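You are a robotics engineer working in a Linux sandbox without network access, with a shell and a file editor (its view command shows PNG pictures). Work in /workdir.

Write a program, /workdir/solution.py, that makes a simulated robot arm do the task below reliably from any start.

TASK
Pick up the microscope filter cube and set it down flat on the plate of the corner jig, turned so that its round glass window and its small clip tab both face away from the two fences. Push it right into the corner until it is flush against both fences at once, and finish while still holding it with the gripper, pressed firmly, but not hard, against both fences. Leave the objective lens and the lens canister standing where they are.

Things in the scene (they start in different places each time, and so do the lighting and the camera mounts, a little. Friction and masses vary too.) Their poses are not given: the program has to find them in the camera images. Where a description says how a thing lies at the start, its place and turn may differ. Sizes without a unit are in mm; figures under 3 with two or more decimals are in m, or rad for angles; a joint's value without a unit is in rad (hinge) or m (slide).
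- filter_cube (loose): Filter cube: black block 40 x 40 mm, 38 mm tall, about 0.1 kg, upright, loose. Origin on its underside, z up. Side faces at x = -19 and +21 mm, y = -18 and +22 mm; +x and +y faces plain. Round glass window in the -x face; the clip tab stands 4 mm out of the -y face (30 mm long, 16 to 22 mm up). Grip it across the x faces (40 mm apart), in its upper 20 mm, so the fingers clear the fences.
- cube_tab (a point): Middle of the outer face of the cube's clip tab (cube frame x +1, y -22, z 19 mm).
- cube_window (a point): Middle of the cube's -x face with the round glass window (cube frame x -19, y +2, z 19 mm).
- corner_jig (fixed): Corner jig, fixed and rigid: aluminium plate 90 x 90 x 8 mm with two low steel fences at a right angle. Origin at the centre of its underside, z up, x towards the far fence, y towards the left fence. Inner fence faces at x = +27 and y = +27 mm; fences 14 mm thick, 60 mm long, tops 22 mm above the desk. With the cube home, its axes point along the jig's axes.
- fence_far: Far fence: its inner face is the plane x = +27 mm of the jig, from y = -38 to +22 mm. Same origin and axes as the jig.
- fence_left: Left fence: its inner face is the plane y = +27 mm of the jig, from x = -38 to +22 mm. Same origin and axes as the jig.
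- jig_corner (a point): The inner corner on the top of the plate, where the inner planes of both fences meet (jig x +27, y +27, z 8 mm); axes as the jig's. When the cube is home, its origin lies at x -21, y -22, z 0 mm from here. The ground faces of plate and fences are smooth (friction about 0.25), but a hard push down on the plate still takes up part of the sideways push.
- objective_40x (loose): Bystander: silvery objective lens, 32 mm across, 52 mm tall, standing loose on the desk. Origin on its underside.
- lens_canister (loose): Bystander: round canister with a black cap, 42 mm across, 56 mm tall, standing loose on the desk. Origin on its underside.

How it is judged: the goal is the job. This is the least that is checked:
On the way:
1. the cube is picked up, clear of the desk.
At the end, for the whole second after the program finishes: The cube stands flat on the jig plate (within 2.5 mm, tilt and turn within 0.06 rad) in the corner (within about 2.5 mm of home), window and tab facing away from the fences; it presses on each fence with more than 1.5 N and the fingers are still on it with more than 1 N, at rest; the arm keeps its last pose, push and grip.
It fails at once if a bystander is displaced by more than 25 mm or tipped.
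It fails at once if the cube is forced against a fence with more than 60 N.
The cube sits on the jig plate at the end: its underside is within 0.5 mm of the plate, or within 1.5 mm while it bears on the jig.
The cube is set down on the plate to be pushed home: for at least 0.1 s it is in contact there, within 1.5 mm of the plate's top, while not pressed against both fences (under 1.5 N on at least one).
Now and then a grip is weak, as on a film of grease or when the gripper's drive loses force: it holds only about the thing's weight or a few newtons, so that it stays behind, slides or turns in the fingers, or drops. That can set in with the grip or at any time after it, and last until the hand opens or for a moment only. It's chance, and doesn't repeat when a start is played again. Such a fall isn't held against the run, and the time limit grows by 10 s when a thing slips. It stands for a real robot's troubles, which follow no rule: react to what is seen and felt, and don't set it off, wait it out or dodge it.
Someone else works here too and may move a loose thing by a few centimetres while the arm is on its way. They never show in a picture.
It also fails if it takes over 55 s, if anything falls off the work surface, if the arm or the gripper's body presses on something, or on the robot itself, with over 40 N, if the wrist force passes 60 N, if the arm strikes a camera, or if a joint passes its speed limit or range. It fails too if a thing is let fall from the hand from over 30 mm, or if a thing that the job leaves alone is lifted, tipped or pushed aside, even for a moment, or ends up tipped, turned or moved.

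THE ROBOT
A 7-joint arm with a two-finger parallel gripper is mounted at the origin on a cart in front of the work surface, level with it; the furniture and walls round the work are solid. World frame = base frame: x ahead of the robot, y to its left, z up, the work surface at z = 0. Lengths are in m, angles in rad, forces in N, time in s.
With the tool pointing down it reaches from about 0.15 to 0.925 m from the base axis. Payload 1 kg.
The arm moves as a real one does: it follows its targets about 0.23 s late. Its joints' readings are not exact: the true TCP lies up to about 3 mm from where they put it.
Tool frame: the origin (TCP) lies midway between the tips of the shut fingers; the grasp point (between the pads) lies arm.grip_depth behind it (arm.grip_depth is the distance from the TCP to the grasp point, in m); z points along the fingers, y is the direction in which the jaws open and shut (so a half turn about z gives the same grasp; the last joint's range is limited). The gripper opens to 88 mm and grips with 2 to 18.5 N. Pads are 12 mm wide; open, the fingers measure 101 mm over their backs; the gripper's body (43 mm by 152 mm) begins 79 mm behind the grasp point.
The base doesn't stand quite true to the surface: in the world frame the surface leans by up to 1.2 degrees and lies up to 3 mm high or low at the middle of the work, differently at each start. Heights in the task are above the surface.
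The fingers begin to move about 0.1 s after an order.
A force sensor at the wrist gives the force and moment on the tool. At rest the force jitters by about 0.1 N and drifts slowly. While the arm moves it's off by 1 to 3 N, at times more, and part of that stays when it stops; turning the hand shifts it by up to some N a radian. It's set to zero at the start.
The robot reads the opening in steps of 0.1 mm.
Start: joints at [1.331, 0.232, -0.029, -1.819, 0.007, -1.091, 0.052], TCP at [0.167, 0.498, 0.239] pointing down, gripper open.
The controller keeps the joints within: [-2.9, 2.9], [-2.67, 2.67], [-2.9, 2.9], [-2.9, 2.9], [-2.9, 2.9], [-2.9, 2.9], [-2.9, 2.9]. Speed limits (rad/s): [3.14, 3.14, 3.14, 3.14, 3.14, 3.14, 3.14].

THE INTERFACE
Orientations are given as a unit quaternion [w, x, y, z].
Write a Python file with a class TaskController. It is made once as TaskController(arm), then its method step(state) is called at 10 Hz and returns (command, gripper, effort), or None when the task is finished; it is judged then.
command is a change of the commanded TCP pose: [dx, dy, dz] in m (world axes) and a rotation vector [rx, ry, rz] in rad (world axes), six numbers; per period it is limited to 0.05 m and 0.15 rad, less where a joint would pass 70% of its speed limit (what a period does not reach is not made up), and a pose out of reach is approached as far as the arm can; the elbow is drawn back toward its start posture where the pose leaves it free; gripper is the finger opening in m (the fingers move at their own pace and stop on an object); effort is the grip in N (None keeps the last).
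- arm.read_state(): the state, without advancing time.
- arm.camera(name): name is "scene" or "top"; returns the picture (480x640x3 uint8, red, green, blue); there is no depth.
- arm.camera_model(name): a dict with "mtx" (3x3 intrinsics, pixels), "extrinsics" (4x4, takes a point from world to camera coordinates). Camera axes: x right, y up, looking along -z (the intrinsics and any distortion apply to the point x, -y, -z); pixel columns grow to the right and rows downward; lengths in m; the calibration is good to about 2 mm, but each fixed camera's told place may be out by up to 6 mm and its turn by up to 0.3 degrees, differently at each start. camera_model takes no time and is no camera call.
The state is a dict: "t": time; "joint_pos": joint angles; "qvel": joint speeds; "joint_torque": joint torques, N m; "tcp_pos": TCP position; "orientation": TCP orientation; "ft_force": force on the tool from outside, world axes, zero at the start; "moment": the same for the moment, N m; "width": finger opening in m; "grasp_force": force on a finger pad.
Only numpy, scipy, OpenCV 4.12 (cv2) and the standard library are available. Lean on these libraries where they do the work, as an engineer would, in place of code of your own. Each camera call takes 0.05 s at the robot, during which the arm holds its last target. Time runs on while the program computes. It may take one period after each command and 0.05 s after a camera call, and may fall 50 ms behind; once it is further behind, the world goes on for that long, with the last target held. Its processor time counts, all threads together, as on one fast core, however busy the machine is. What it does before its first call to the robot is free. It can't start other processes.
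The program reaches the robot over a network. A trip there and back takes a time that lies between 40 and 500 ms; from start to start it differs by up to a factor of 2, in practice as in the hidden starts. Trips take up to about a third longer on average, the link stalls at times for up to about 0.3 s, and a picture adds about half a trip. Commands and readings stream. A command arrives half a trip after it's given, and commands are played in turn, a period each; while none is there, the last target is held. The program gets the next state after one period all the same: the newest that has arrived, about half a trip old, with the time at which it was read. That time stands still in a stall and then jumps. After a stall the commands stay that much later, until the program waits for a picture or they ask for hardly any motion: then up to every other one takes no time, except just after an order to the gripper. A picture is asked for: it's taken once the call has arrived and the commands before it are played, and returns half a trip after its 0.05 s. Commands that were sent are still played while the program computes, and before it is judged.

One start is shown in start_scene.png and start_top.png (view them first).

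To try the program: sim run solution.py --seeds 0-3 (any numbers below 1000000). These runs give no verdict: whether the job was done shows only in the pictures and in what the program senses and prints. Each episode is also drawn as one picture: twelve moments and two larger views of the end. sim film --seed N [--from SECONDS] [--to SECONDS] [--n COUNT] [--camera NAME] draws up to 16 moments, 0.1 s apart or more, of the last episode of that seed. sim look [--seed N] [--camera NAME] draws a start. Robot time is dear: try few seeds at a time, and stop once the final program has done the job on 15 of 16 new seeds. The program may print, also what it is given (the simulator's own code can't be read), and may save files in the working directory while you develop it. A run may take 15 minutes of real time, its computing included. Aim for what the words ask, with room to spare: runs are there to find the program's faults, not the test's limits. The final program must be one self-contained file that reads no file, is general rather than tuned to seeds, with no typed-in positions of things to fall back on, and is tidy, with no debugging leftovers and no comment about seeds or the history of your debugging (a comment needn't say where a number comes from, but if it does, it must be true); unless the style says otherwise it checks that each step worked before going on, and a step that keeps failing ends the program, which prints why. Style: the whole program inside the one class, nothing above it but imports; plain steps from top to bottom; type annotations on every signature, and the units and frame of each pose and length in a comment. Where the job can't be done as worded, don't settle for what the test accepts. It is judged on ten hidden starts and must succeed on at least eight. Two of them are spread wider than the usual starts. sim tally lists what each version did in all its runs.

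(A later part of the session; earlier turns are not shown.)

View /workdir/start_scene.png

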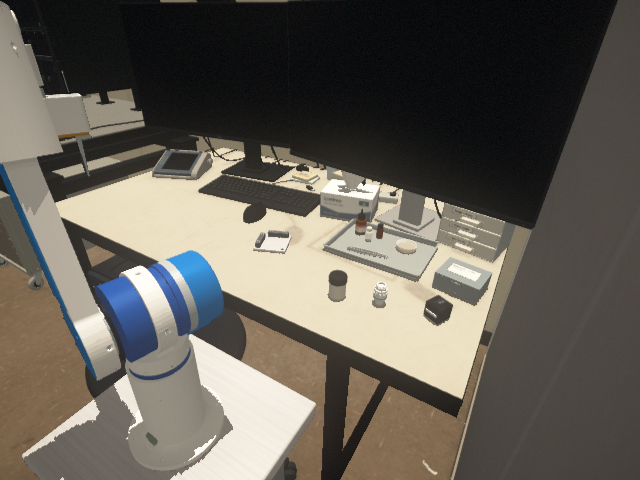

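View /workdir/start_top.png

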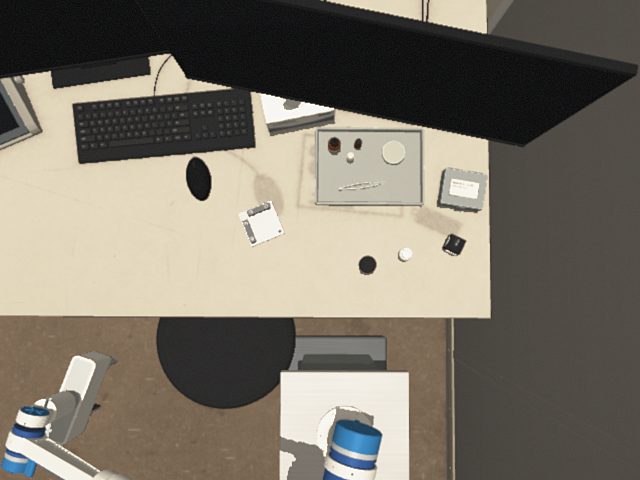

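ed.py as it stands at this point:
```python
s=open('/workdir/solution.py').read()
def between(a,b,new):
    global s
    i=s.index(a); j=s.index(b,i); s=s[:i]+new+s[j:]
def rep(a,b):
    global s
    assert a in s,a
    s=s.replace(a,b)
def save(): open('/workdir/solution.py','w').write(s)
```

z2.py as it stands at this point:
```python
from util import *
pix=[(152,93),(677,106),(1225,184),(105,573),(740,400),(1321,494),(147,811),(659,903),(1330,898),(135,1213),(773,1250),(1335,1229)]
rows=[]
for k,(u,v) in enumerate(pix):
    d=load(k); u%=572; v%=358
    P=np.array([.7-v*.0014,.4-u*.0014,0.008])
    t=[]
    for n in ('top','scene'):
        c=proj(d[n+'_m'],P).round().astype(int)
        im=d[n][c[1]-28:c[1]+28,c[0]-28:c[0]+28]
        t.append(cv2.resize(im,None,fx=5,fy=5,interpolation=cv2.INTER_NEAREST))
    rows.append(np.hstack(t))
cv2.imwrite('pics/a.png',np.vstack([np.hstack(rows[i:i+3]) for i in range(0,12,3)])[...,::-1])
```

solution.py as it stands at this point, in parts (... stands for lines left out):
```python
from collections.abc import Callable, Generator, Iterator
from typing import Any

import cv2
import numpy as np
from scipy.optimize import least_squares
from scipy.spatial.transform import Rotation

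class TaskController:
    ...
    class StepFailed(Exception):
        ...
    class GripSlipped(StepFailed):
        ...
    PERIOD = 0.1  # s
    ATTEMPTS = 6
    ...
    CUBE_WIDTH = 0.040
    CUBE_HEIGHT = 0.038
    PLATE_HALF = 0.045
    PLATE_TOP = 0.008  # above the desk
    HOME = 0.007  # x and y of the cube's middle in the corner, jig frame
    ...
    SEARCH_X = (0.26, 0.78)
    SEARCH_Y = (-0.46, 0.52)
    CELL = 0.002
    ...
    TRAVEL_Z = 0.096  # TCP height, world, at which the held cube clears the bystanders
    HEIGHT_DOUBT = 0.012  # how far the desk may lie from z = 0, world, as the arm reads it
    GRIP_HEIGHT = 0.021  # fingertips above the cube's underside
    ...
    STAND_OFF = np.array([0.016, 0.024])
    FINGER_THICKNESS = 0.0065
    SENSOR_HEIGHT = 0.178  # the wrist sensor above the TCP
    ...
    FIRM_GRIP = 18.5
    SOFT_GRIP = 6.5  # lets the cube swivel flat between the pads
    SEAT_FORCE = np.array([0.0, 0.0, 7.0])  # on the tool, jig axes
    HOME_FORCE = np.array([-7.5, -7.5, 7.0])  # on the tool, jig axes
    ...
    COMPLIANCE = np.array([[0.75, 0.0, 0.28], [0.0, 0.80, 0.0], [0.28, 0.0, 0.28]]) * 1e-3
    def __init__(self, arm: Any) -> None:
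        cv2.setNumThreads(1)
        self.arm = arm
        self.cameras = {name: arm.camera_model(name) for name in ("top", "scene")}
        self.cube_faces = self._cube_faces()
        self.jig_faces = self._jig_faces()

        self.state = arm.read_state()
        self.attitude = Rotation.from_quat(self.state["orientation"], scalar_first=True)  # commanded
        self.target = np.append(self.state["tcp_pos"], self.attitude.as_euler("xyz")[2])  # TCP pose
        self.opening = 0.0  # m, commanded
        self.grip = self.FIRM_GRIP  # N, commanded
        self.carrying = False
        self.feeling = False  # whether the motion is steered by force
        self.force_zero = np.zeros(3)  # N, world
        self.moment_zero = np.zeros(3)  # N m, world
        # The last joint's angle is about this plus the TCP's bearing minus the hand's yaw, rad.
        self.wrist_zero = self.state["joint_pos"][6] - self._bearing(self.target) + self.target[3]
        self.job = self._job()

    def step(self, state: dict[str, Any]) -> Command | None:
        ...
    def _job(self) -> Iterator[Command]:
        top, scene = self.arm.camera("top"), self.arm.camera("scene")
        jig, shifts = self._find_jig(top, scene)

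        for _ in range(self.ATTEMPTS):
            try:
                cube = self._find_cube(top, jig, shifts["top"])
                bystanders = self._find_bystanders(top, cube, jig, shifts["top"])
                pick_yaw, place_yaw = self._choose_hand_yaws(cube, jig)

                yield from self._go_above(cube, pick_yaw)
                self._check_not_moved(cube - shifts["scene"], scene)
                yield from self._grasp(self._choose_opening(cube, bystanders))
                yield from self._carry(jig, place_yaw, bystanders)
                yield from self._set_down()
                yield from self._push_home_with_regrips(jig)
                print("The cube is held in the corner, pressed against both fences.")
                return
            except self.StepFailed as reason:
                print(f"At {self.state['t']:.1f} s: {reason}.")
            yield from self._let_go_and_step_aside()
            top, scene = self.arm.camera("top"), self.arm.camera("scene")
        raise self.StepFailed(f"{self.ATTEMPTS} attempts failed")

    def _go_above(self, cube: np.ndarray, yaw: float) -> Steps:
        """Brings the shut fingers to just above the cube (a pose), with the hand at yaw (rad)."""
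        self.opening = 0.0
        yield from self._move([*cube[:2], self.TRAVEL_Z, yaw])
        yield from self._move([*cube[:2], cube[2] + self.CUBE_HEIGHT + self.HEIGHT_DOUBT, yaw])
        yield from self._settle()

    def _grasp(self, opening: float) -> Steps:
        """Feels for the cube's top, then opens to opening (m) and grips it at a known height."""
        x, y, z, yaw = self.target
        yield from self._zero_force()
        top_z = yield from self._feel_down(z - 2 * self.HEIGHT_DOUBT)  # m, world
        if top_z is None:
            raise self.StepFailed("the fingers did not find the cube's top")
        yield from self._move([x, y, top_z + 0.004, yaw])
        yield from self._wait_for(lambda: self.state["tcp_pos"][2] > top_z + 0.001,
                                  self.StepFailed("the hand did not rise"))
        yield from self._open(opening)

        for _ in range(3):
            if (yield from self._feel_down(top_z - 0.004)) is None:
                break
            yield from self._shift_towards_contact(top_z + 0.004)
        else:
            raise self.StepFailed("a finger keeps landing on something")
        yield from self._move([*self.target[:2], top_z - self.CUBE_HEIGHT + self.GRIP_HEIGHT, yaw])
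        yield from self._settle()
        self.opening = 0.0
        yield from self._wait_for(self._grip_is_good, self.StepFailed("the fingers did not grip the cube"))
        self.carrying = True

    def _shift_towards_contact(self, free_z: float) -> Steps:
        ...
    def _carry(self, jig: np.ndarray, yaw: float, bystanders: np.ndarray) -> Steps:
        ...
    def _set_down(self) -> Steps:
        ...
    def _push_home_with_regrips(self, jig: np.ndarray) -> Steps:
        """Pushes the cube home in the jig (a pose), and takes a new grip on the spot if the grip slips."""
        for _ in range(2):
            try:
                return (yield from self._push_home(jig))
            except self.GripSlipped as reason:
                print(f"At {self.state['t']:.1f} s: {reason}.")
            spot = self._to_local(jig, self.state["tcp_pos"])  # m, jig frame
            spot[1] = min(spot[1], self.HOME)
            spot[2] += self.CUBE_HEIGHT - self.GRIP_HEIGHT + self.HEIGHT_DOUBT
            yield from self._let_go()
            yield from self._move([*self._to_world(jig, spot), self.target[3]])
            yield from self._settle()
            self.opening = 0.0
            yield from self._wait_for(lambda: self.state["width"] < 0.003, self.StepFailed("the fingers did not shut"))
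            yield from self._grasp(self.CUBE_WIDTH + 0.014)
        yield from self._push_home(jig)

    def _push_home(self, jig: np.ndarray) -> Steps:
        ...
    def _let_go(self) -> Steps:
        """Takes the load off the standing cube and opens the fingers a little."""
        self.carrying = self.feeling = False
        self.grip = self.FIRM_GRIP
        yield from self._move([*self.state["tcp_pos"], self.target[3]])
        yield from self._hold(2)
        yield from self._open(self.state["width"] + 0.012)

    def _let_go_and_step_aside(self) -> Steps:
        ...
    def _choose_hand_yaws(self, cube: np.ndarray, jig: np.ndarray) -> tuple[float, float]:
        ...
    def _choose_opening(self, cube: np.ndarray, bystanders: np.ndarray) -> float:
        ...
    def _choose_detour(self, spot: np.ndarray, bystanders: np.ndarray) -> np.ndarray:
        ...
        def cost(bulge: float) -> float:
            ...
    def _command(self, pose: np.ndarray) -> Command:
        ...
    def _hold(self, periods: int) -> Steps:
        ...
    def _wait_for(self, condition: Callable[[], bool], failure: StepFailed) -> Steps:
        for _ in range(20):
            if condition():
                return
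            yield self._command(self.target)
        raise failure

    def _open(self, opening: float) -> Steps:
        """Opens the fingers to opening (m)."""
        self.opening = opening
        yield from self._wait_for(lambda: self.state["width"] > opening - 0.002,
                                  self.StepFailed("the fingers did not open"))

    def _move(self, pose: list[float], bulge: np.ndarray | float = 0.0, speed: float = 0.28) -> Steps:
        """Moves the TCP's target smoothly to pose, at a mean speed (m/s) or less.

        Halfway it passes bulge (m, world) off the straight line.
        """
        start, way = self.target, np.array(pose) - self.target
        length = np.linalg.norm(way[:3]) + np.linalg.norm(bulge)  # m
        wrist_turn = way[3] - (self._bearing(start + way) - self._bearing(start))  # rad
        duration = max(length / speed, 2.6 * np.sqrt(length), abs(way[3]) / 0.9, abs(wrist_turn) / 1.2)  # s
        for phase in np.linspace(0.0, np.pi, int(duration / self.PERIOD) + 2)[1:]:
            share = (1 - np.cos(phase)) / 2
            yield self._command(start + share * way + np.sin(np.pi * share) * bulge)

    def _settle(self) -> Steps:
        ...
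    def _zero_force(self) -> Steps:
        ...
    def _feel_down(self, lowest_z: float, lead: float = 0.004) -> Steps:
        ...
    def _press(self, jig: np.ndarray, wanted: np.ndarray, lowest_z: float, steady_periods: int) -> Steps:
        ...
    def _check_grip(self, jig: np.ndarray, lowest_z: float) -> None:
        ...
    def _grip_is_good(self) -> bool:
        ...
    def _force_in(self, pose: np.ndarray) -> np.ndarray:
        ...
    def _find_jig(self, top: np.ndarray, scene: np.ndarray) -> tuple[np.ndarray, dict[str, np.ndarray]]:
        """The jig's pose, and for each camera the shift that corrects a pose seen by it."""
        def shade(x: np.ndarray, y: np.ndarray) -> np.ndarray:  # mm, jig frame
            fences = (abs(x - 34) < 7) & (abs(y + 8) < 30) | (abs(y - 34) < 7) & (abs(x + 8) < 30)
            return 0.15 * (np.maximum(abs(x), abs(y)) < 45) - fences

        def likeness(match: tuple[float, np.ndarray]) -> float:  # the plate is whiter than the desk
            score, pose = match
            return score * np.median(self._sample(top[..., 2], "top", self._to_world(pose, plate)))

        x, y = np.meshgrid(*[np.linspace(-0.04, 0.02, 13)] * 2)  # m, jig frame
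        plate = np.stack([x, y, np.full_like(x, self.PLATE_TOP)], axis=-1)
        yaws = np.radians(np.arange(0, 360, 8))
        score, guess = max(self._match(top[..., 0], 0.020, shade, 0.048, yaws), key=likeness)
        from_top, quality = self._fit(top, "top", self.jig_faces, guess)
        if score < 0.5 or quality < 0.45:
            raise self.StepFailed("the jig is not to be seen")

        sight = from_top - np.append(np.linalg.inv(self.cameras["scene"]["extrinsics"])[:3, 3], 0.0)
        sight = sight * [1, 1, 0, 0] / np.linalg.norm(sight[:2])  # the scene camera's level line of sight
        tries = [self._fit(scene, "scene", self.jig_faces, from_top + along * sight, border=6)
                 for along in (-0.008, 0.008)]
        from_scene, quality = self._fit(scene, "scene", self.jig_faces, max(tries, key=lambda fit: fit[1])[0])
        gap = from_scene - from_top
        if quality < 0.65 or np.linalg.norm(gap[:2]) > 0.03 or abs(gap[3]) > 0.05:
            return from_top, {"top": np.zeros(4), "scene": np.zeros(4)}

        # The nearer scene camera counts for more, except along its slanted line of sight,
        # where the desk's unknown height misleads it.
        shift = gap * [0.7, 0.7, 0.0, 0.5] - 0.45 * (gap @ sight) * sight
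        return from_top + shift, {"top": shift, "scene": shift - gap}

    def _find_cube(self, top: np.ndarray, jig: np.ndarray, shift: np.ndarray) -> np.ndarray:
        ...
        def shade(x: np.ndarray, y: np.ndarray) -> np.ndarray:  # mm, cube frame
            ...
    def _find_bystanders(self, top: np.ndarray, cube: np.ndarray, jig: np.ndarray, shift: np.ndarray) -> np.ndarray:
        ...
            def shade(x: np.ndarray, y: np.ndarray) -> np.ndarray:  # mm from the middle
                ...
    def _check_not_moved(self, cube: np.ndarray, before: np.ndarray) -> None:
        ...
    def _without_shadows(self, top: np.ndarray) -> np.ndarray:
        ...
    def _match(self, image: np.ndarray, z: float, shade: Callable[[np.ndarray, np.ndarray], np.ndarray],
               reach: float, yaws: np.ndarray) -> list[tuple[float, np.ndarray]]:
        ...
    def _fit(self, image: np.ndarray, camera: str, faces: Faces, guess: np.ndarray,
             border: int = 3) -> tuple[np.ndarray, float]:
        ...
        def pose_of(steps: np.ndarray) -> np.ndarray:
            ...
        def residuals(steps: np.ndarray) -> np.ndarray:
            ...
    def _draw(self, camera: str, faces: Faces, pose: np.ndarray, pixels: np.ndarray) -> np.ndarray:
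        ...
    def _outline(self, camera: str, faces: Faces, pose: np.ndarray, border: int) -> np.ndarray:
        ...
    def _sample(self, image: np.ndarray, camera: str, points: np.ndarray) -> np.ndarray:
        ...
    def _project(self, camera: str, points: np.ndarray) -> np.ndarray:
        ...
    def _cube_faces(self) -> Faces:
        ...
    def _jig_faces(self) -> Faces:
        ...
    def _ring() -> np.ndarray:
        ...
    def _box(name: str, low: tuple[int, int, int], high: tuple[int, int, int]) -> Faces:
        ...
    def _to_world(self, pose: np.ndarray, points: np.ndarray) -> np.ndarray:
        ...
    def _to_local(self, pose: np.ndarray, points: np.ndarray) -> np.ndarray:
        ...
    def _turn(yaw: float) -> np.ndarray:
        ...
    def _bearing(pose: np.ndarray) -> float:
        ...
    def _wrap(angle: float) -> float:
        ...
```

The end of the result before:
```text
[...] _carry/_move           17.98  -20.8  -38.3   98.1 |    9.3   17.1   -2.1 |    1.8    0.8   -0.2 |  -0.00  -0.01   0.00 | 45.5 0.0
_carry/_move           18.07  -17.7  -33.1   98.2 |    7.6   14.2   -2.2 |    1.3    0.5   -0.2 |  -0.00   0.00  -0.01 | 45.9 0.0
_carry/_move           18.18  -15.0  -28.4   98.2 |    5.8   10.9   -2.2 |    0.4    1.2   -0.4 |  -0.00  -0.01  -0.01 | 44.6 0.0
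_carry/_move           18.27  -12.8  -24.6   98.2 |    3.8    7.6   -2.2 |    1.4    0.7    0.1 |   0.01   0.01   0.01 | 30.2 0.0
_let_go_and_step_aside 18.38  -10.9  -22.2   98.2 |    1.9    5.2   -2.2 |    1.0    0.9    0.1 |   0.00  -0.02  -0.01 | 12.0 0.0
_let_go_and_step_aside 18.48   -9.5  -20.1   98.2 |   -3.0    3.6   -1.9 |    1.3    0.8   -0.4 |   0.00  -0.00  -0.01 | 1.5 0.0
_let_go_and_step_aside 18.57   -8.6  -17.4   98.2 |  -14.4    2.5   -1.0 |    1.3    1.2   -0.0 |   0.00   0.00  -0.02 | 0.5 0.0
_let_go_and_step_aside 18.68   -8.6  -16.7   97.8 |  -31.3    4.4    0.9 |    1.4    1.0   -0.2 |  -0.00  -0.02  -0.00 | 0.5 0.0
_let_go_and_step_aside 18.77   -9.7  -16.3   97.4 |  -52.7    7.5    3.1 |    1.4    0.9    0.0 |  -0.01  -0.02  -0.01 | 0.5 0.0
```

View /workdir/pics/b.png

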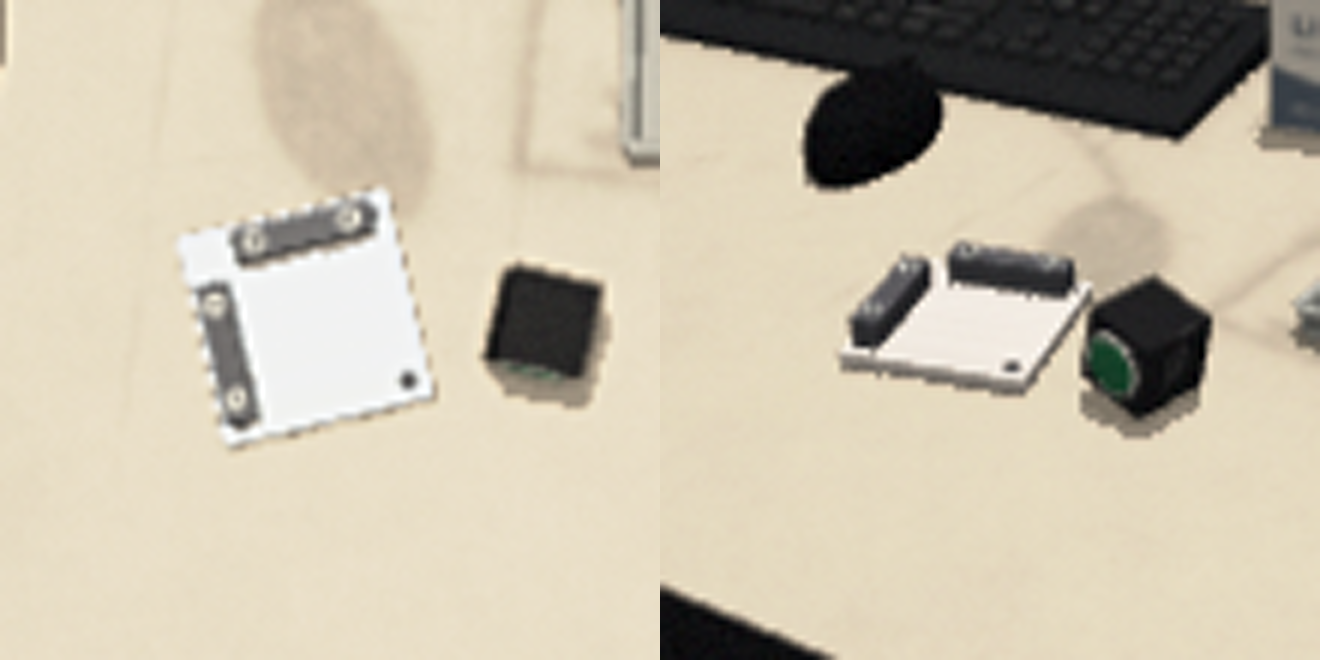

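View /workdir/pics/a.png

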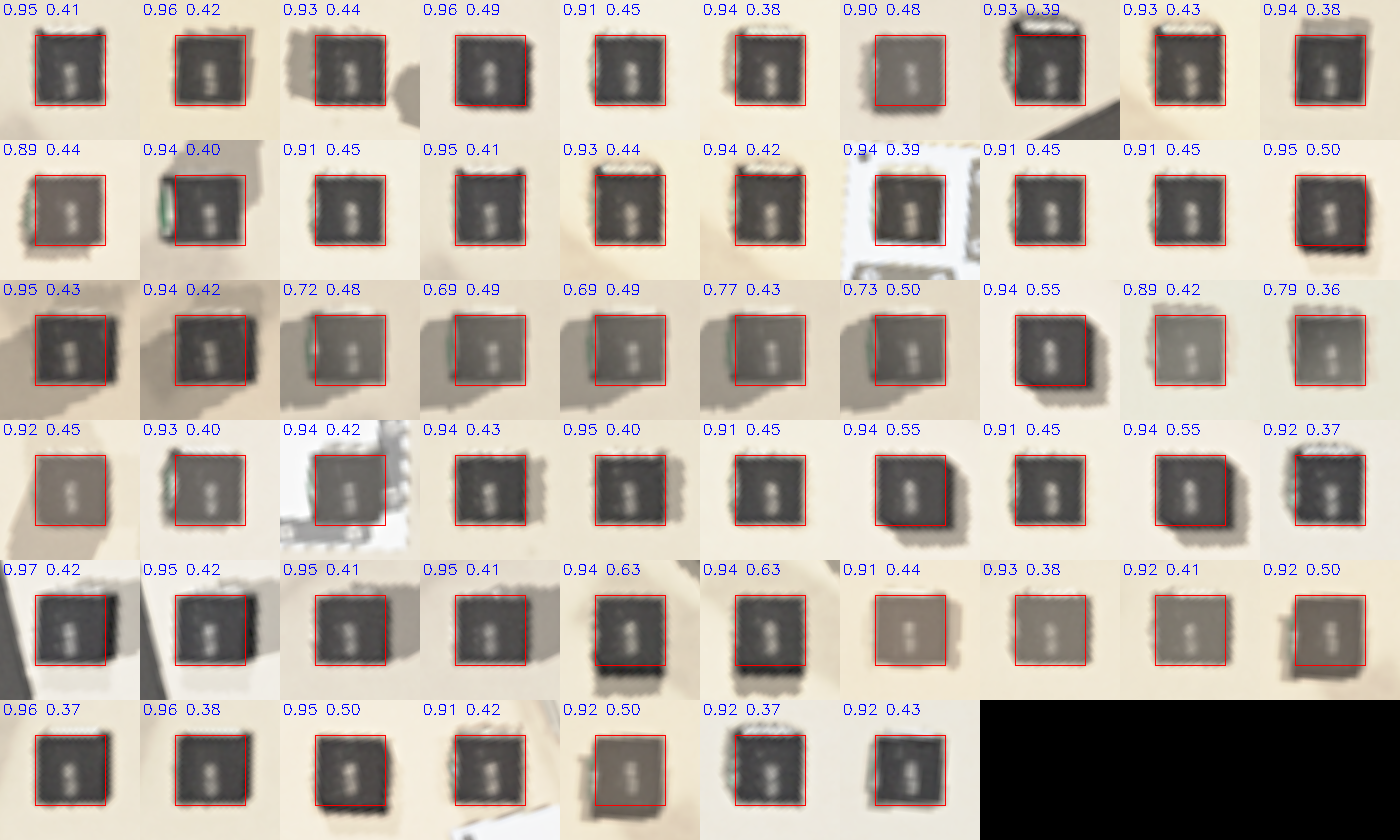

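```bash
cd /workdir; python3 - <<'E'
from ed import *
between('    def _open(self','    def _move(self','''    def _set_fingers(self, opening: float) -> Steps:
        """Moves the empty fingers to opening (m)."""
        def arrived() -> bool:
            return abs(self.state["width"] - opening) < 0.002

        self.opening = opening
        yield from self._wait_for(arrived, self.StepFailed("the fingers are blocked"))

''')
rep("self._open(","self._set_fingers(")
between('        yield from self._wait_for(lambda: self.state["tcp_pos"][2] > top_z','        yield from self._set_fingers(opening)','        yield from self._settle()\n')
between('            self.opening = 0.0\n            yield from self._wait_for(lambda','            yield from self._grasp(self.CUBE_WIDTH','            yield from self._set_fingers(0.0)\n')
rep("key=lambda fit: fit[1]","key=itemgetter(1)")
rep("from typing import Any","from operator import itemgetter\nfrom typing import Any")
rep("abs(wrist_turn) / 1.2","abs(wrist_turn) / 1.0")
rep('''                print("The cube is held in the corner, pressed against both fences.")''','''                far, left, _ = -self._force_in(jig)
                print(f"The cube is held in the corner, pushed with {far:.1f} N and {left:.1f} N at the fences.")''')
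save()
E
python3 - <<'E'
import glob,pickle
print([f for f in glob.glob('/workdir/logs/*.pkl') if any('_settle/_move' in l[0] for l in pickle.load(open(f,'rb'))[0])])
E
awk 'length>120{print FILENAME": "FNR}' solution.py; sed -n 1,430p solution.py
```

```text
[]
from collections.abc import Callable, Generator, Iterator
from operator import itemgetter
from typing import Any

import cv2
import numpy as np
from scipy.optimize import least_squares
from scipy.spatial.transform import Rotation


class TaskController:
    """Picks up the filter cube, stands it on the jig and presses it into the corner.

    Units are m, rad, N and s, and the frame is the world's, unless a comment says otherwise.
    A pose is [x, y, z, yaw] of the middle of a thing's underside, or of the TCP; the hand
    always points down. The steps are generators that yield one command per period.
    """

    Command = tuple[np.ndarray, float, float]  # TCP change (m, rad; world), opening (m), grip (N)
    Steps = Generator[Command, None, Any]
    Faces = list[tuple[str, np.ndarray]]  # colour name and corners (m, the thing's frame)

    class StepFailed(Exception):
        """A step did not have the effect it should have."""

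    class GripSlipped(StepFailed):
        """The grip gave way while the cube stood on the plate."""

    PERIOD = 0.1  # s
    ATTEMPTS = 6

    # The things, in m.
    CUBE_WIDTH = 0.040
    CUBE_HEIGHT = 0.038
    PLATE_HALF = 0.045
    PLATE_TOP = 0.008  # above the desk
    HOME = 0.007  # x and y of the cube's middle in the corner, jig frame

    # The part of the desk that is searched and the size of a cell in its plan view, m, world.
    SEARCH_X = (0.26, 0.78)
    SEARCH_Y = (-0.46, 0.52)
    CELL = 0.002

    # The motion, in m.
    TRAVEL_Z = 0.096  # TCP height, world, at which the held cube clears the bystanders
    HEIGHT_DOUBT = 0.012  # how far the desk may lie from z = 0, world, as the arm reads it
    GRIP_HEIGHT = 0.021  # fingertips above the cube's underside
    # Gap to the far and the left fence when the cube is set down. The fingers centre the cube along x only,
    # so along y the cameras' errors at the cube and at the jig add up.
    STAND_OFF = np.array([0.016, 0.024])
    FINGER_THICKNESS = 0.0065
    SENSOR_HEIGHT = 0.178  # the wrist sensor above the TCP

    # The forces, in N.
    FIRM_GRIP = 18.5
    SOFT_GRIP = 6.5  # lets the cube swivel flat between the pads
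    SEAT_FORCE = np.array([0.0, 0.0, 7.0])  # on the tool, jig axes
    HOME_FORCE = np.array([-7.5, -7.5, 7.0])  # on the tool, jig axes
    # How the arm gives way at the TCP, m/N; axes: away from the base, sideways, up.
    COMPLIANCE = np.array([[0.75, 0.0, 0.28], [0.0, 0.80, 0.0], [0.28, 0.0, 0.28]]) * 1e-3

    def __init__(self, arm: Any) -> None:
        cv2.setNumThreads(1)
        self.arm = arm
        self.cameras = {name: arm.camera_model(name) for name in ("top", "scene")}
        self.cube_faces = self._cube_faces()
        self.jig_faces = self._jig_faces()

        self.state = arm.read_state()
        self.attitude = Rotation.from_quat(self.state["orientation"], scalar_first=True)  # commanded
        self.target = np.append(self.state["tcp_pos"], self.attitude.as_euler("xyz")[2])  # TCP pose
        self.opening = 0.0  # m, commanded
        self.grip = self.FIRM_GRIP  # N, commanded
        self.carrying = False
        self.feeling = False  # whether the motion is steered by force
        self.force_zero = np.zeros(3)  # N, world
        self.moment_zero = np.zeros(3)  # N m, world
        # The last joint's angle is about this plus the TCP's bearing minus the hand's yaw, rad.
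        self.wrist_zero = self.state["joint_pos"][6] - self._bearing(self.target) + self.target[3]
        self.job = self._job()

    def step(self, state: dict[str, Any]) -> Command | None:
        if state["t"] == self.state["t"] and self.feeling:  # the link has stalled: no news to act on
            return np.zeros(6), self.opening, self.grip
        self.state = state
        try:
            return next(self.job, None)
        except self.StepFailed as reason:
            print(f"Giving up: {reason}.")
            return None

    # ------------------------------------------------------------------ the job

    def _job(self) -> Iterator[Command]:
        top, scene = self.arm.camera("top"), self.arm.camera("scene")
        jig, shifts = self._find_jig(top, scene)

        for _ in range(self.ATTEMPTS):
            try:
                cube = self._find_cube(top, jig, shifts["top"])
                bystanders = self._find_bystanders(top, cube, jig, shifts["top"])
                pick_yaw, place_yaw = self._choose_hand_yaws(cube, jig)

                yield from self._go_above(cube, pick_yaw)
                self._check_not_moved(cube - shifts["scene"], scene)
                yield from self._grasp(self._choose_opening(cube, bystanders))
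                yield from self._carry(jig, place_yaw, bystanders)
                yield from self._set_down()
                yield from self._push_home_with_regrips(jig)
                far, left, _ = -self._force_in(jig)
                print(f"The cube is held in the corner, pushed with {far:.1f} N and {left:.1f} N at the fences.")
                return
            except self.StepFailed as reason:
                print(f"At {self.state['t']:.1f} s: {reason}.")
            yield from self._let_go_and_step_aside()
            top, scene = self.arm.camera("top"), self.arm.camera("scene")
        raise self.StepFailed(f"{self.ATTEMPTS} attempts failed")

    def _go_above(self, cube: np.ndarray, yaw: float) -> Steps:
        """Brings the shut fingers to just above the cube (a pose), with the hand at yaw (rad)."""
        self.opening = 0.0
        yield from self._move([*cube[:2], self.TRAVEL_Z, yaw])
        yield from self._move([*cube[:2], cube[2] + self.CUBE_HEIGHT + self.HEIGHT_DOUBT, yaw])
        yield from self._settle()

    def _grasp(self, opening: float) -> Steps:
        """Feels for the cube's top, then opens to opening (m) and grips it at a known height."""
        x, y, z, yaw = self.target
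        yield from self._zero_force()
        top_z = yield from self._feel_down(z - 2 * self.HEIGHT_DOUBT)  # m, world
        if top_z is None:
            raise self.StepFailed("the fingers did not find the cube's top")
        yield from self._move([x, y, top_z + 0.004, yaw])
        yield from self._settle()
        yield from self._set_fingers(opening)

        for _ in range(3):
            if (yield from self._feel_down(top_z - 0.004)) is None:
                break
            yield from self._shift_towards_contact(top_z + 0.004)
        else:
            raise self.StepFailed("a finger keeps landing on something")
        yield from self._move([*self.target[:2], top_z - self.CUBE_HEIGHT + self.GRIP_HEIGHT, yaw])
        yield from self._settle()
        self.opening = 0.0
        yield from self._wait_for(self._grip_is_good, self.StepFailed("the fingers did not grip the cube"))
        self.carrying = True

    def _shift_towards_contact(self, free_z: float) -> Steps:
        """One finger has landed on the cube: rises to free_z (m, world) and moves towards that finger."""
        yield from self._hold(1)
        force = self._force_in(self.target)  # N; x across the jaws, y along them
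        moment = (self.state["moment"] - self.moment_zero) @ self._turn(self.target[3])  # N m, same axes
        side = np.sign(moment[0] - self.SENSOR_HEIGHT * force[1])
        yield from self._move([*self.target[:2], free_z, self.target[3]])
        yield from self._settle()
        yield from self._move([*self._to_world(self.target, np.array([0.0, 0.007 * side, 0.0])), self.target[3]])
        yield from self._settle()

    def _carry(self, jig: np.ndarray, yaw: float, bystanders: np.ndarray) -> Steps:
        """Lifts the cube and takes it above the jig (a pose), with the hand at yaw (rad)."""
        spot = self._to_world(jig, np.append(self.HOME - self.STAND_OFF, 0.0))  # m, world
        yield from self._move([*self.target[:2], self.TRAVEL_Z, self.target[3]])
        # Slowly, so that a cube that slips out lands upright.
        yield from self._move([*spot[:2], self.TRAVEL_Z, yaw], self._choose_detour(spot, bystanders), speed=0.15)
        # High enough even if the cube has slid down to the fingertips.
        yield from self._move([*spot[:2], self.PLATE_TOP + self.CUBE_HEIGHT + 0.008, yaw])
        yield from self._settle()

    def _set_down(self) -> Steps:
        """Lowers the cube until it meets the plate."""
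        expected_z = self.PLATE_TOP + self.GRIP_HEIGHT  # m, world, of the TCP
        yield from self._zero_force()
        if (yield from self._feel_down(expected_z + self.HEIGHT_DOUBT, lead=0.007)) is not None:
            raise self.StepFailed("the cube met something too soon")
        if (yield from self._feel_down(expected_z - self.HEIGHT_DOUBT)) is None:
            raise self.StepFailed("the cube did not meet the plate")

    def _push_home_with_regrips(self, jig: np.ndarray) -> Steps:
        """Pushes the cube home in the jig (a pose), and takes a new grip on the spot if the grip slips."""
        for _ in range(2):
            try:
                return (yield from self._push_home(jig))
            except self.GripSlipped as reason:
                print(f"At {self.state['t']:.1f} s: {reason}.")
            spot = self._to_local(jig, self.state["tcp_pos"])  # m, jig frame
            spot[1] = min(spot[1], self.HOME)
            spot[2] += self.CUBE_HEIGHT - self.GRIP_HEIGHT + self.HEIGHT_DOUBT
            yield from self._let_go()
            yield from self._move([*self._to_world(jig, spot), self.target[3]])
            yield from self._settle()
            yield from self._set_fingers(0.0)
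            yield from self._grasp(self.CUBE_WIDTH + 0.014)
        yield from self._push_home(jig)

    def _push_home(self, jig: np.ndarray) -> Steps:
        """Seats the cube on the plate of the jig (a pose) and slides it until it presses on both fences."""
        self.feeling = True
        self.grip = self.SOFT_GRIP
        yield from self._press(jig, self.SEAT_FORCE, self.state["tcp_pos"][2] - 0.0035, steady_periods=6)
        self.grip = self.FIRM_GRIP
        yield from self._hold(2)
        yield from self._wait_for(self._grip_is_good, self.GripSlipped("the grip is weak"))

        seated_z = self.state["tcp_pos"][2]  # m, world
        lowest_z = seated_z - 0.0017  # m, world; leaves room for the lean of the plate
        for _ in range(90):
            self._check_grip(jig, lowest_z)
            force = self._force_in(jig)  # N, jig axes
            advance = np.where(force[:2] > -4.0, 0.0009, 0.0)  # m, jig axes
            if not advance.any():
                break
            rise = 3e-5 * (force[2] - self.SEAT_FORCE[2])  # m
            yield self._command(self.target + [*self._turn(jig[3]) @ [*advance, rise], 0.0])
        else:
            raise self.GripSlipped("the cube did not reach both fences")

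        touching_z = self.state["tcp_pos"][2]  # m, world
        yield from self._press(jig, self.HOME_FORCE, lowest_z, steady_periods=8)
        if self.state["tcp_pos"][2] > min(touching_z, seated_z + 0.0007) + 0.0011:
            raise self.GripSlipped("the cube has tipped up on a fence")
        if np.any(self._to_local(jig, self.state["tcp_pos"])[:2] < self.HOME - self.STAND_OFF):
            raise self.StepFailed("the cube stuck short of the corner")

    def _let_go(self) -> Steps:
        """Takes the load off the standing cube and opens the fingers a little."""
        self.carrying = self.feeling = False
        self.grip = self.FIRM_GRIP
        yield from self._move([*self.state["tcp_pos"], self.target[3]])
        yield from self._hold(2)
        yield from self._set_fingers(self.state["width"] + 0.012)

    def _let_go_and_step_aside(self) -> Steps:
        """Frees the cube, which is standing or lost, and clears the cameras' view."""
        self.carrying = self.feeling = False
        if self.state["width"] > self.CUBE_WIDTH / 2 and self.opening == 0.0:
            yield from self._let_go()
        yield from self._move([*self.target[:2], self.TRAVEL_Z, self.target[3]])
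        self.opening = 0.0
        swing = 0.3 if self._bearing(self.target) < 1.0 else -0.3  # rad about the base
        bearing = self._bearing(self.target) + swing
        yield from self._move([0.27 * np.cos(bearing), 0.27 * np.sin(bearing), 0.12, self.target[3] + swing])
        yield from self._hold(3)

    # ------------------------------------------------------------------ planning

    def _choose_hand_yaws(self, cube: np.ndarray, jig: np.ndarray) -> tuple[float, float]:
        """Hand yaws (rad) at the cube and at the jig (poses) that put the jaws along their x axes."""
        options = []
        for side in (np.pi / 2, -np.pi / 2):
            yaws, wrists = [], []
            for pose in (cube, jig):
                neutral = self.wrist_zero + self._bearing(pose)  # rad, yaw with the last joint at zero
                wrists.append(self._wrap(neutral - pose[3] - side))
                yaws.append(neutral - wrists[-1])
            near_limit = max(np.abs(wrists).max() - 2.5, 0.0)
            turning = abs(yaws[0] - self.target[3]) + abs(yaws[1] - yaws[0])
            options.append((100 * near_limit + turning, *yaws))
        return min(options)[1:]

    def _choose_opening(self, cube: np.ndarray, bystanders: np.ndarray) -> float:
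        """Opening (m) that shares the room between the cube (a pose) and a bystander close by."""
        margin = 0.013  # m, between each pad and the cube
        for x, y, radius in bystanders:
            along, across, _ = np.abs(self._to_local(cube, np.array([x, y, 0.0])))  # m, cube frame
            if across < radius + 0.018:
                room = along - radius - self.CUBE_WIDTH / 2 - self.FINGER_THICKNESS
                margin = min(margin, max(0.45 * room, 0.006))
        return self.CUBE_WIDTH + 2 * margin

    def _choose_detour(self, spot: np.ndarray, bystanders: np.ndarray) -> np.ndarray:
        """Bulge (m, world) of the way to spot (m, world) so that a dropped cube misses the bystanders."""
        share = np.linspace(0.1, 0.9, 17)[:, None]
        line = self.target[:2] + share * (spot[:2] - self.target[:2])

        def cost(bulge: float) -> float:
            way = line + np.sin(np.pi * share) * [bulge, 0.0]  # m, world
            gaps = np.linalg.norm(way[:, None] - bystanders[:, :2], axis=2) - bystanders[:, 2]
            return np.maximum(0.04 - gaps, 0.0).sum() + 0.1 * abs(bulge)

        # The way stays well back from the near edge of the searched desk.
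        bulges = [b for b in np.linspace(-0.12, 0.04, 9) if line[:, 0].mean() + b > self.SEARCH_X[0] + 0.11]
        return np.array([min([0.0, *bulges], key=cost), 0.0, 0.0, 0.0])

    # ------------------------------------------------------------------ moving and feeling

    def _command(self, pose: np.ndarray) -> Command:
        """The command that takes the TCP's target to pose."""
        if self.carrying and self.state["width"] < self.CUBE_WIDTH / 2:
            raise self.StepFailed("the cube slipped out of the fingers")
        attitude = Rotation.from_euler("xz", [np.pi, pose[3]])
        change = np.append(pose[:3] - self.target[:3], (attitude * self.attitude.inv()).as_rotvec())
        self.target, self.attitude = pose, attitude
        return change, self.opening, self.grip

    def _hold(self, periods: int) -> Steps:
        for _ in range(periods):
            yield self._command(self.target)

    def _wait_for(self, condition: Callable[[], bool], failure: StepFailed) -> Steps:
        for _ in range(20):
            if condition():
                return
            yield self._command(self.target)
        raise failure

    def _set_fingers(self, opening: float) -> Steps:
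        """Moves the empty fingers to opening (m)."""
        def arrived() -> bool:
            return abs(self.state["width"] - opening) < 0.002

        self.opening = opening
        yield from self._wait_for(arrived, self.StepFailed("the fingers are blocked"))

    def _move(self, pose: list[float], bulge: np.ndarray | float = 0.0, speed: float = 0.28) -> Steps:
        """Moves the TCP's target smoothly to pose, at a mean speed (m/s) or less.

        Halfway it passes bulge (m, world) off the straight line.
        """
        start, way = self.target, np.array(pose) - self.target
        length = np.linalg.norm(way[:3]) + np.linalg.norm(bulge)  # m
        wrist_turn = way[3] - (self._bearing(start + way) - self._bearing(start))  # rad
        duration = max(length / speed, 2.6 * np.sqrt(length), abs(way[3]) / 0.9, abs(wrist_turn) / 1.0)  # s
        for phase in np.linspace(0.0, np.pi, int(duration / self.PERIOD) + 2)[1:]:
            share = (1 - np.cos(phase)) / 2
            yield self._command(start + share * way + np.sin(np.pi * share) * bulge)

    def _settle(self) -> Steps:
        """Waits until the hand is at its target, and makes up once for motion the arm left out."""
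        goal = self.target
        for _ in range(2):
            for _ in range(18):
                attitude = Rotation.from_quat(self.state["orientation"], scalar_first=True)
                if (np.linalg.norm(self.state["tcp_pos"] - goal[:3]) < 0.0015
                        and (attitude * self.attitude.inv()).magnitude() < 0.008):
                    return
                yield self._command(goal)
            yaw = goal[3] + self._wrap(attitude.as_euler("xyz")[2] - goal[3])
            self.target, self.attitude = np.append(self.state["tcp_pos"], yaw), attitude
            yield from self._move(list(goal))
        raise self.StepFailed("the arm did not reach its target")

    def _zero_force(self) -> Steps:
        """Takes the wrist's reading for the hand at rest, touching nothing, as zero."""
        readings = []
        for _ in range(4):
            yield self._command(self.target)
            readings.append([self.state["ft_force"], self.state["moment"]])
        self.force_zero, self.moment_zero = np.median(readings, axis=0)

    def _feel_down(self, lowest_z: float, lead: float = 0.004) -> Steps:
        """Lowers the TCP at most to lowest_z (m, world); returns its z at a contact, or None.

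        The target is never more than lead (m) below the hand, which bounds the force whatever the delay.
        """
        for _ in range(100):
            z = self.state["tcp_pos"][2]
            if self.state["ft_force"][2] - self.force_zero[2] > 2.5:
                yield self._command(np.array([*self.target[:2], z - 0.001, self.target[3]]))
                return z
            if z < lowest_z + 0.002:
                return None
            next_z = min(max(z - lead, self.target[2] - lead / 3, lowest_z), self.target[2])
            yield self._command(np.array([*self.target[:2], next_z, self.target[3]]))
        raise self.StepFailed("the hand did not come down")

    def _press(self, jig: np.ndarray, wanted: np.ndarray, lowest_z: float, steady_periods: int) -> Steps:
        """Leans on the cube until it rests under the wanted force (N, axes of the pose jig).

        The grip has slipped if the TCP sinks below lowest_z (m, world).
        """
        outward = self._turn(self._bearing(self.target))
        compliance = outward @ self.COMPLIANCE @ outward.T @ self._turn(jig[3])  # N, jig axes, to m, world
        tolerance = np.array([1.2, 1.2, 3.0])  # N
        steady = []  # TCP positions (m, world) since the force was last off
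        for _ in range(70):
            self._check_grip(jig, lowest_z)
            error = self._force_in(jig) - wanted  # N, jig axes
            steady = steady + [self.state["tcp_pos"]] if np.all(np.abs(error) < tolerance) else []
            if len(steady) >= steady_periods and np.linalg.norm(steady[-1] - steady[-steady_periods]) < 0.0004:
                return
            yield self._command(self.target + [*(0.12 * compliance @ error), 0.0])
        raise self.GripSlipped("the force on the cube did not settle")

    def _check_grip(self, jig: np.ndarray, lowest_z: float) -> None:
        """Checks that the fingers neither sink below lowest_z (m, world) nor pass the jig's (a pose) corner."""
        if not self._grip_is_good():
            raise self.GripSlipped("the grip is weak")
        if self.state["tcp_pos"][2] < lowest_z:
            raise self.GripSlipped("the cube slid or turned in the fingers")
        if np.any(self._to_local(jig, self.state["tcp_pos"])[:2] > self.HOME + self.STAND_OFF):
            raise self.GripSlipped("the fingers went past the corner")

    def _grip_is_good(self) -> bool:
        return abs(self.state["width"] - self.CUBE_WIDTH) < 0.002 and self.state["grasp_force"] > 0.6 * self.grip

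    def _force_in(self, pose: np.ndarray) -> np.ndarray:
        """Contact force on the tool (N) in the axes of pose."""
        return (self.state["ft_force"] - self.force_zero) @ self._turn(pose[3])

    # ------------------------------------------------------------------ seeing

    def _find_jig(self, top: np.ndarray, scene: np.ndarray) -> tuple[np.ndarray, dict[str, np.ndarray]]:
        """The jig's pose, and for each camera the shift that corrects a pose seen by it."""
        def shade(x: np.ndarray, y: np.ndarray) -> np.ndarray:  # mm, jig frame
            fences = (abs(x - 34) < 7) & (abs(y + 8) < 30) | (abs(y - 34) < 7) & (abs(x + 8) < 30)
            return 0.15 * (np.maximum(abs(x), abs(y)) < 45) - fences

        def likeness(match: tuple[float, np.ndarray]) -> float:  # the plate is whiter than the desk
            score, pose = match
            return score * np.median(self._sample(top[..., 2], "top", self._to_world(pose, plate)))

        x, y = np.meshgrid(*[np.linspace(-0.04, 0.02, 13)] * 2)  # m, jig frame
        plate = np.stack([x, y, np.full_like(x, self.PLATE_TOP)], axis=-1)
        yaws = np.radians(np.arange(0, 360, 8))
        score, guess = max(self._match(top[..., 0], 0.020, shade, 0.048, yaws), key=likeness)
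        from_top, quality = self._fit(top, "top", self.jig_faces, guess)
        if score < 0.5 or quality < 0.45:
            raise self.StepFailed("the jig is not to be seen")

        sight = from_top - np.append(np.linalg.inv(self.cameras["scene"]["extrinsics"])[:3, 3], 0.0)
        sight = sight * [1, 1, 0, 0] / np.linalg.norm(sight[:2])  # the scene camera's level line of sight
        tries = [self._fit(scene, "scene", self.jig_faces, from_top + along * sight, border=6)
                 for along in (-0.008, 0.008)]
        from_scene, quality = self._fit(scene, "scene", self.jig_faces, max(tries, key=itemgetter(1))[0])
        gap = from_scene - from_top
        if quality < 0.65 or np.linalg.norm(gap[:2]) > 0.03 or abs(gap[3]) > 0.05:
            return from_top, {"top": np.zeros(4), "scene": np.zeros(4)}

        # The nearer scene camera counts for more, except along its slanted line of sight,
```

```bash
cd /workdir; sed -i 's/TRAVEL_Z = 0.096/TRAVEL_Z = 0.100/; s/Slowly, so that a cube that slips out lands upright\./Slowly, so that a cube that slips out is less likely to tumble./; s/abs(wrist_turn) \/ 1.0)  # s/abs(wrist_turn) \/ 1.0)  # s/' solution.py; md5sum solution.py; sim run solution.py --seeds 100-107 | tee f1.txt
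```

```text
463230c383246d00a77777208395138b  solution.py
seed 100: ran (40.51 s, 0.28 s of it while the program computed)
  peaks (forces smoothed over 0.04 s; joint_speed as a share of its limit): {'wrist_N': 20.65, 'joint_speed': 0.31}
  printed:
    At 20.0 s: the cube slid or turned in the fingers.
    The cube is held in the corner, pushed with 7.2 N and 6.9 N at the fences.
seed 101: ran (28.01 s, 0.63 s of it while the program computed)
  peaks (forces smoothed over 0.04 s; joint_speed as a share of its limit): {'wrist_N': 18.16, 'joint_speed': 0.49}
  printed:
    The cube is held in the corner, pushed with 6.9 N and 7.2 N at the fences.
seed 102: ran (33.18 s, 1.0 s of it while the program computed)
  peaks (forces smoothed over 0.04 s; joint_speed as a share of its limit): {'wrist_N': 18.04, 'joint_speed': 0.47}; upsets: ['filter_cube was moved 26 mm at 2.8 s']
  printed:
    At 4.5 s: the cube has been moved.
    The cube is held in the corner, pushed with 7.1 N and 7.4 N at the fences.
seed 103: ran (34.33 s, 0.72 s of it while the program computed)
  peaks (forces smoothed over 0.04 s; joint_speed as a share of its limit): {'wrist_N': 17.8, 'joint_speed': 0.26}; upsets: ['filter_cube was moved 18 mm at 2.8 s']
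  printed:
    At 4.5 s: the cube has been moved.
    The cube is held in the corner, pushed with 7.0 N and 7.0 N at the fences.
seed 104: ran (28.41 s, 0.59 s of it while the program computed)
  peaks (forces smoothed over 0.04 s; joint_speed as a share of its limit): {'wrist_N': 18.19, 'joint_speed': 0.46}
  printed:
    The cube is held in the corner, pushed with 7.3 N and 7.4 N at the fences.
seed 105: ran (44.51 s, 0.51 s of it while the program computed)
  peaks (forces smoothed over 0.04 s; joint_speed as a share of its limit): {'wrist_N': 17.15, 'joint_speed': 0.38}; upsets: ['filter_cube was moved 29 mm at 2.8 s']
  printed:
    At 4.4 s: the cube has been moved.
    At 16.7 s: the cube slipped out of the fingers.
    The cube is held in the corner, pushed with 7.1 N and 6.8 N at the fences.
seed 106: ran (39.55 s, 0.6 s of it while the program computed)
  peaks (forces smoothed over 0.04 s; joint_speed as a share of its limit): {'wrist_N': 19.48, 'joint_speed': 0.52}
  printed:
    At 22.1 s: the cube slid or turned in the fingers.
    The cube is held in the corner, pushed with 7.1 N and 7.3 N at the fences.
seed 107: ran (26.99 s, 0.73 s of it while the program computed)
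  peaks (forces smoothed over 0.04 s; joint_speed as a share of its limit): {'wrist_N': 17.04, 'joint_speed': 0.45}
  printed:
    The cube is held in the corner, pushed with 8.0 N and 7.6 N at the fences.
seed 100 drawn, picture: /workdir/pics/film_52_100.png
seed 101 drawn, picture: /workdir/pics/film_52_101.png
seed 102 drawn, picture: /workdir/pics/film_52_102.png
seed 103 drawn, picture: /workdir/pics/film_52_103.png
seed 104 drawn, picture: /workdir/pics/film_52_104.png
seed 105 drawn, picture: /workdir/pics/film_52_105.png
seed 106 drawn, picture: /workdir/pics/film_52_106.png
seed 107 drawn, picture: /workdir/pics/film_52_107.png
8 run
```

```bash
cd /workdir; sim run solution.py --seeds 108-115 | tee f2.txt | grep -v drawn; python3 - <<'E'
import re,cv2,numpy as np
o=[]
for s,f in re.findall(r'seed (\d+) drawn, picture: (\S+)',open('f1.txt').read()+open('f2.txt').read()):
    im=cv2.imread(f)[675:,600:]; h=cv2.cvtColor(im,cv2.COLOR_BGR2HSV)
    m=((h[...,0]>50)&(h[...,0]<85)&(h[...,1]>70)&(h[...,2]>25)).astype('f4'); m[:170]=0; m[290:]=0; m[:,:170]=0; m[:,340:]=0
    x,y=cv2.minMaxLoc(cv2.GaussianBlur(m,(0,0),2))[3]; x+=4
    a=cv2.resize((255*(im[y-26:y+22,x-24:x+24]/255)**.6).astype('u1'),None,fx=8,fy=8,interpolation=cv2.INTER_CUBIC); cv2.putText(a,s,(5,25),0,.9,(0,255,255),2); o.append(a)
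cv2.imwrite('pics/a.png',np.vstack([np.hstack(o[i:i+4]) for i in range(0,16,4)]))
E
sim tally | tail -4
```

View /workdir/pics/a.png

```text
seed 108: ran (33.2 s, 0.33 s of it while the program computed)
  peaks (forces smoothed over 0.04 s; joint_speed as a share of its limit): {'wrist_N': 17.91, 'joint_speed': 0.46}; upsets: ['filter_cube was moved 27 mm at 2.4 s']
  printed:
    At 4.1 s: the cube has been moved.
    The cube is held in the corner, pushed with 7.4 N and 7.2 N at the fences.
seed 109: ran (33.8 s, 0.38 s of it while the program computed)
  peaks (forces smoothed over 0.04 s; joint_speed as a share of its limit): {'wrist_N': 20.5, 'joint_speed': 0.44}
  printed:
    At 9.6 s: the cube slipped out of the fingers.
    The cube is held in the corner, pushed with 7.3 N and 7.1 N at the fences.
seed 110: ran (28.12 s, 0.63 s of it while the program computed)
  peaks (forces smoothed over 0.04 s; joint_speed as a share of its limit): {'wrist_N': 17.16, 'joint_speed': 0.47}
  printed:
    The cube is held in the corner, pushed with 6.8 N and 7.4 N at the fences.
seed 111: ran (26.97 s, 0.67 s of it while the program computed)
  peaks (forces smoothed over 0.04 s; joint_speed as a share of its limit): {'wrist_N': 19.66, 'joint_speed': 0.3}
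  printed:
    The cube is held in the corner, pushed with 7.1 N and 7.0 N at the fences.
seed 112: ran (27.52 s, 0.23 s of it while the program computed)
  peaks (forces smoothed over 0.04 s; joint_speed as a share of its limit): {'wrist_N': 20.9, 'joint_speed': 0.38}
  printed:
    The cube is held in the corner, pushed with 7.3 N and 6.9 N at the fences.
seed 113: ran (25.46 s, 0.53 s of it while the program computed)
  peaks (forces smoothed over 0.04 s; joint_speed as a share of its limit): {'wrist_N': 16.16, 'joint_speed': 0.45}
  printed:
    The cube is held in the corner, pushed with 7.5 N and 7.6 N at the fences.
seed 114: ran (33.88 s, 0.62 s of it while the program computed)
  peaks (forces smoothed over 0.04 s; joint_speed as a share of its limit): {'wrist_N': 22.7, 'joint_speed': 0.54}
  printed:
    At 20.9 s: the cube slid or turned in the fingers.
    The cube is held in the corner, pushed with 7.2 N and 7.2 N at the fences.
seed 115: ran (26.87 s, 0.8 s of it while the program computed)
  peaks (forces smoothed over 0.04 s; joint_speed as a share of its limit): {'wrist_N': 21.46, 'joint_speed': 0.31}
  printed:
    The cube is held in the corner, pushed with 7.0 N and 7.0 N at the fences.
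8 run
version 10, dev.py: 8 runs, on seeds 30-37; peak wrist force 20 N, highest fall 0 mm, largest shift of a thing to be left alone 0 mm
version 11, dev_drop.py: 3 runs, on seeds 22,32,36; peak wrist force 26 N, highest fall 62 mm, largest shift of a thing to be left alone 0 mm
version 12, dev_drop.py: 3 runs, on seeds 9,33,36; peak wrist force 22 N, highest fall 52 mm, largest shift of a thing to be left alone 0 mm
version 13, solution.py as it stands: 16 runs, on seeds 100-115; peak wrist force 23 N, highest fall 0 mm, largest shift of a thing to be left alone 0 mm
```

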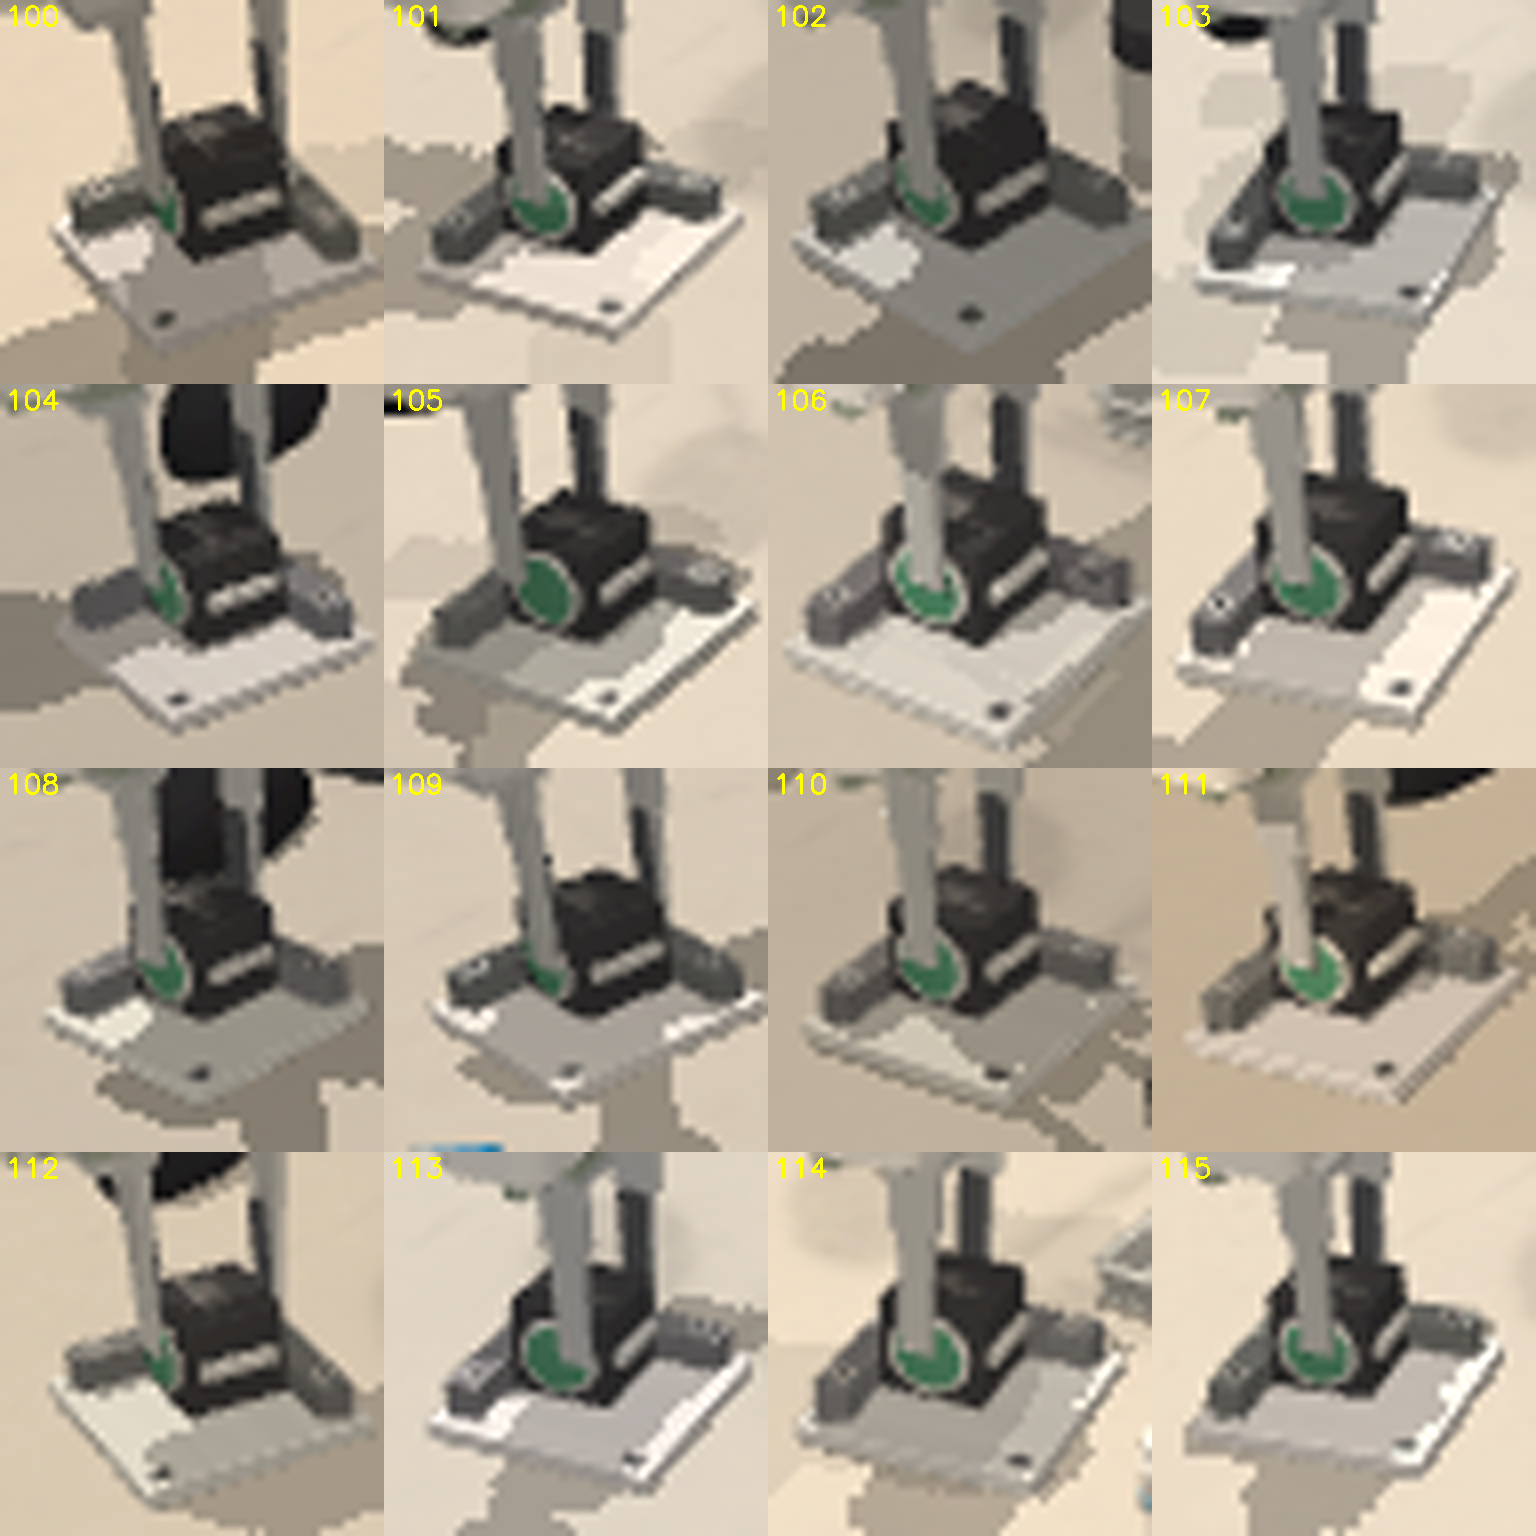

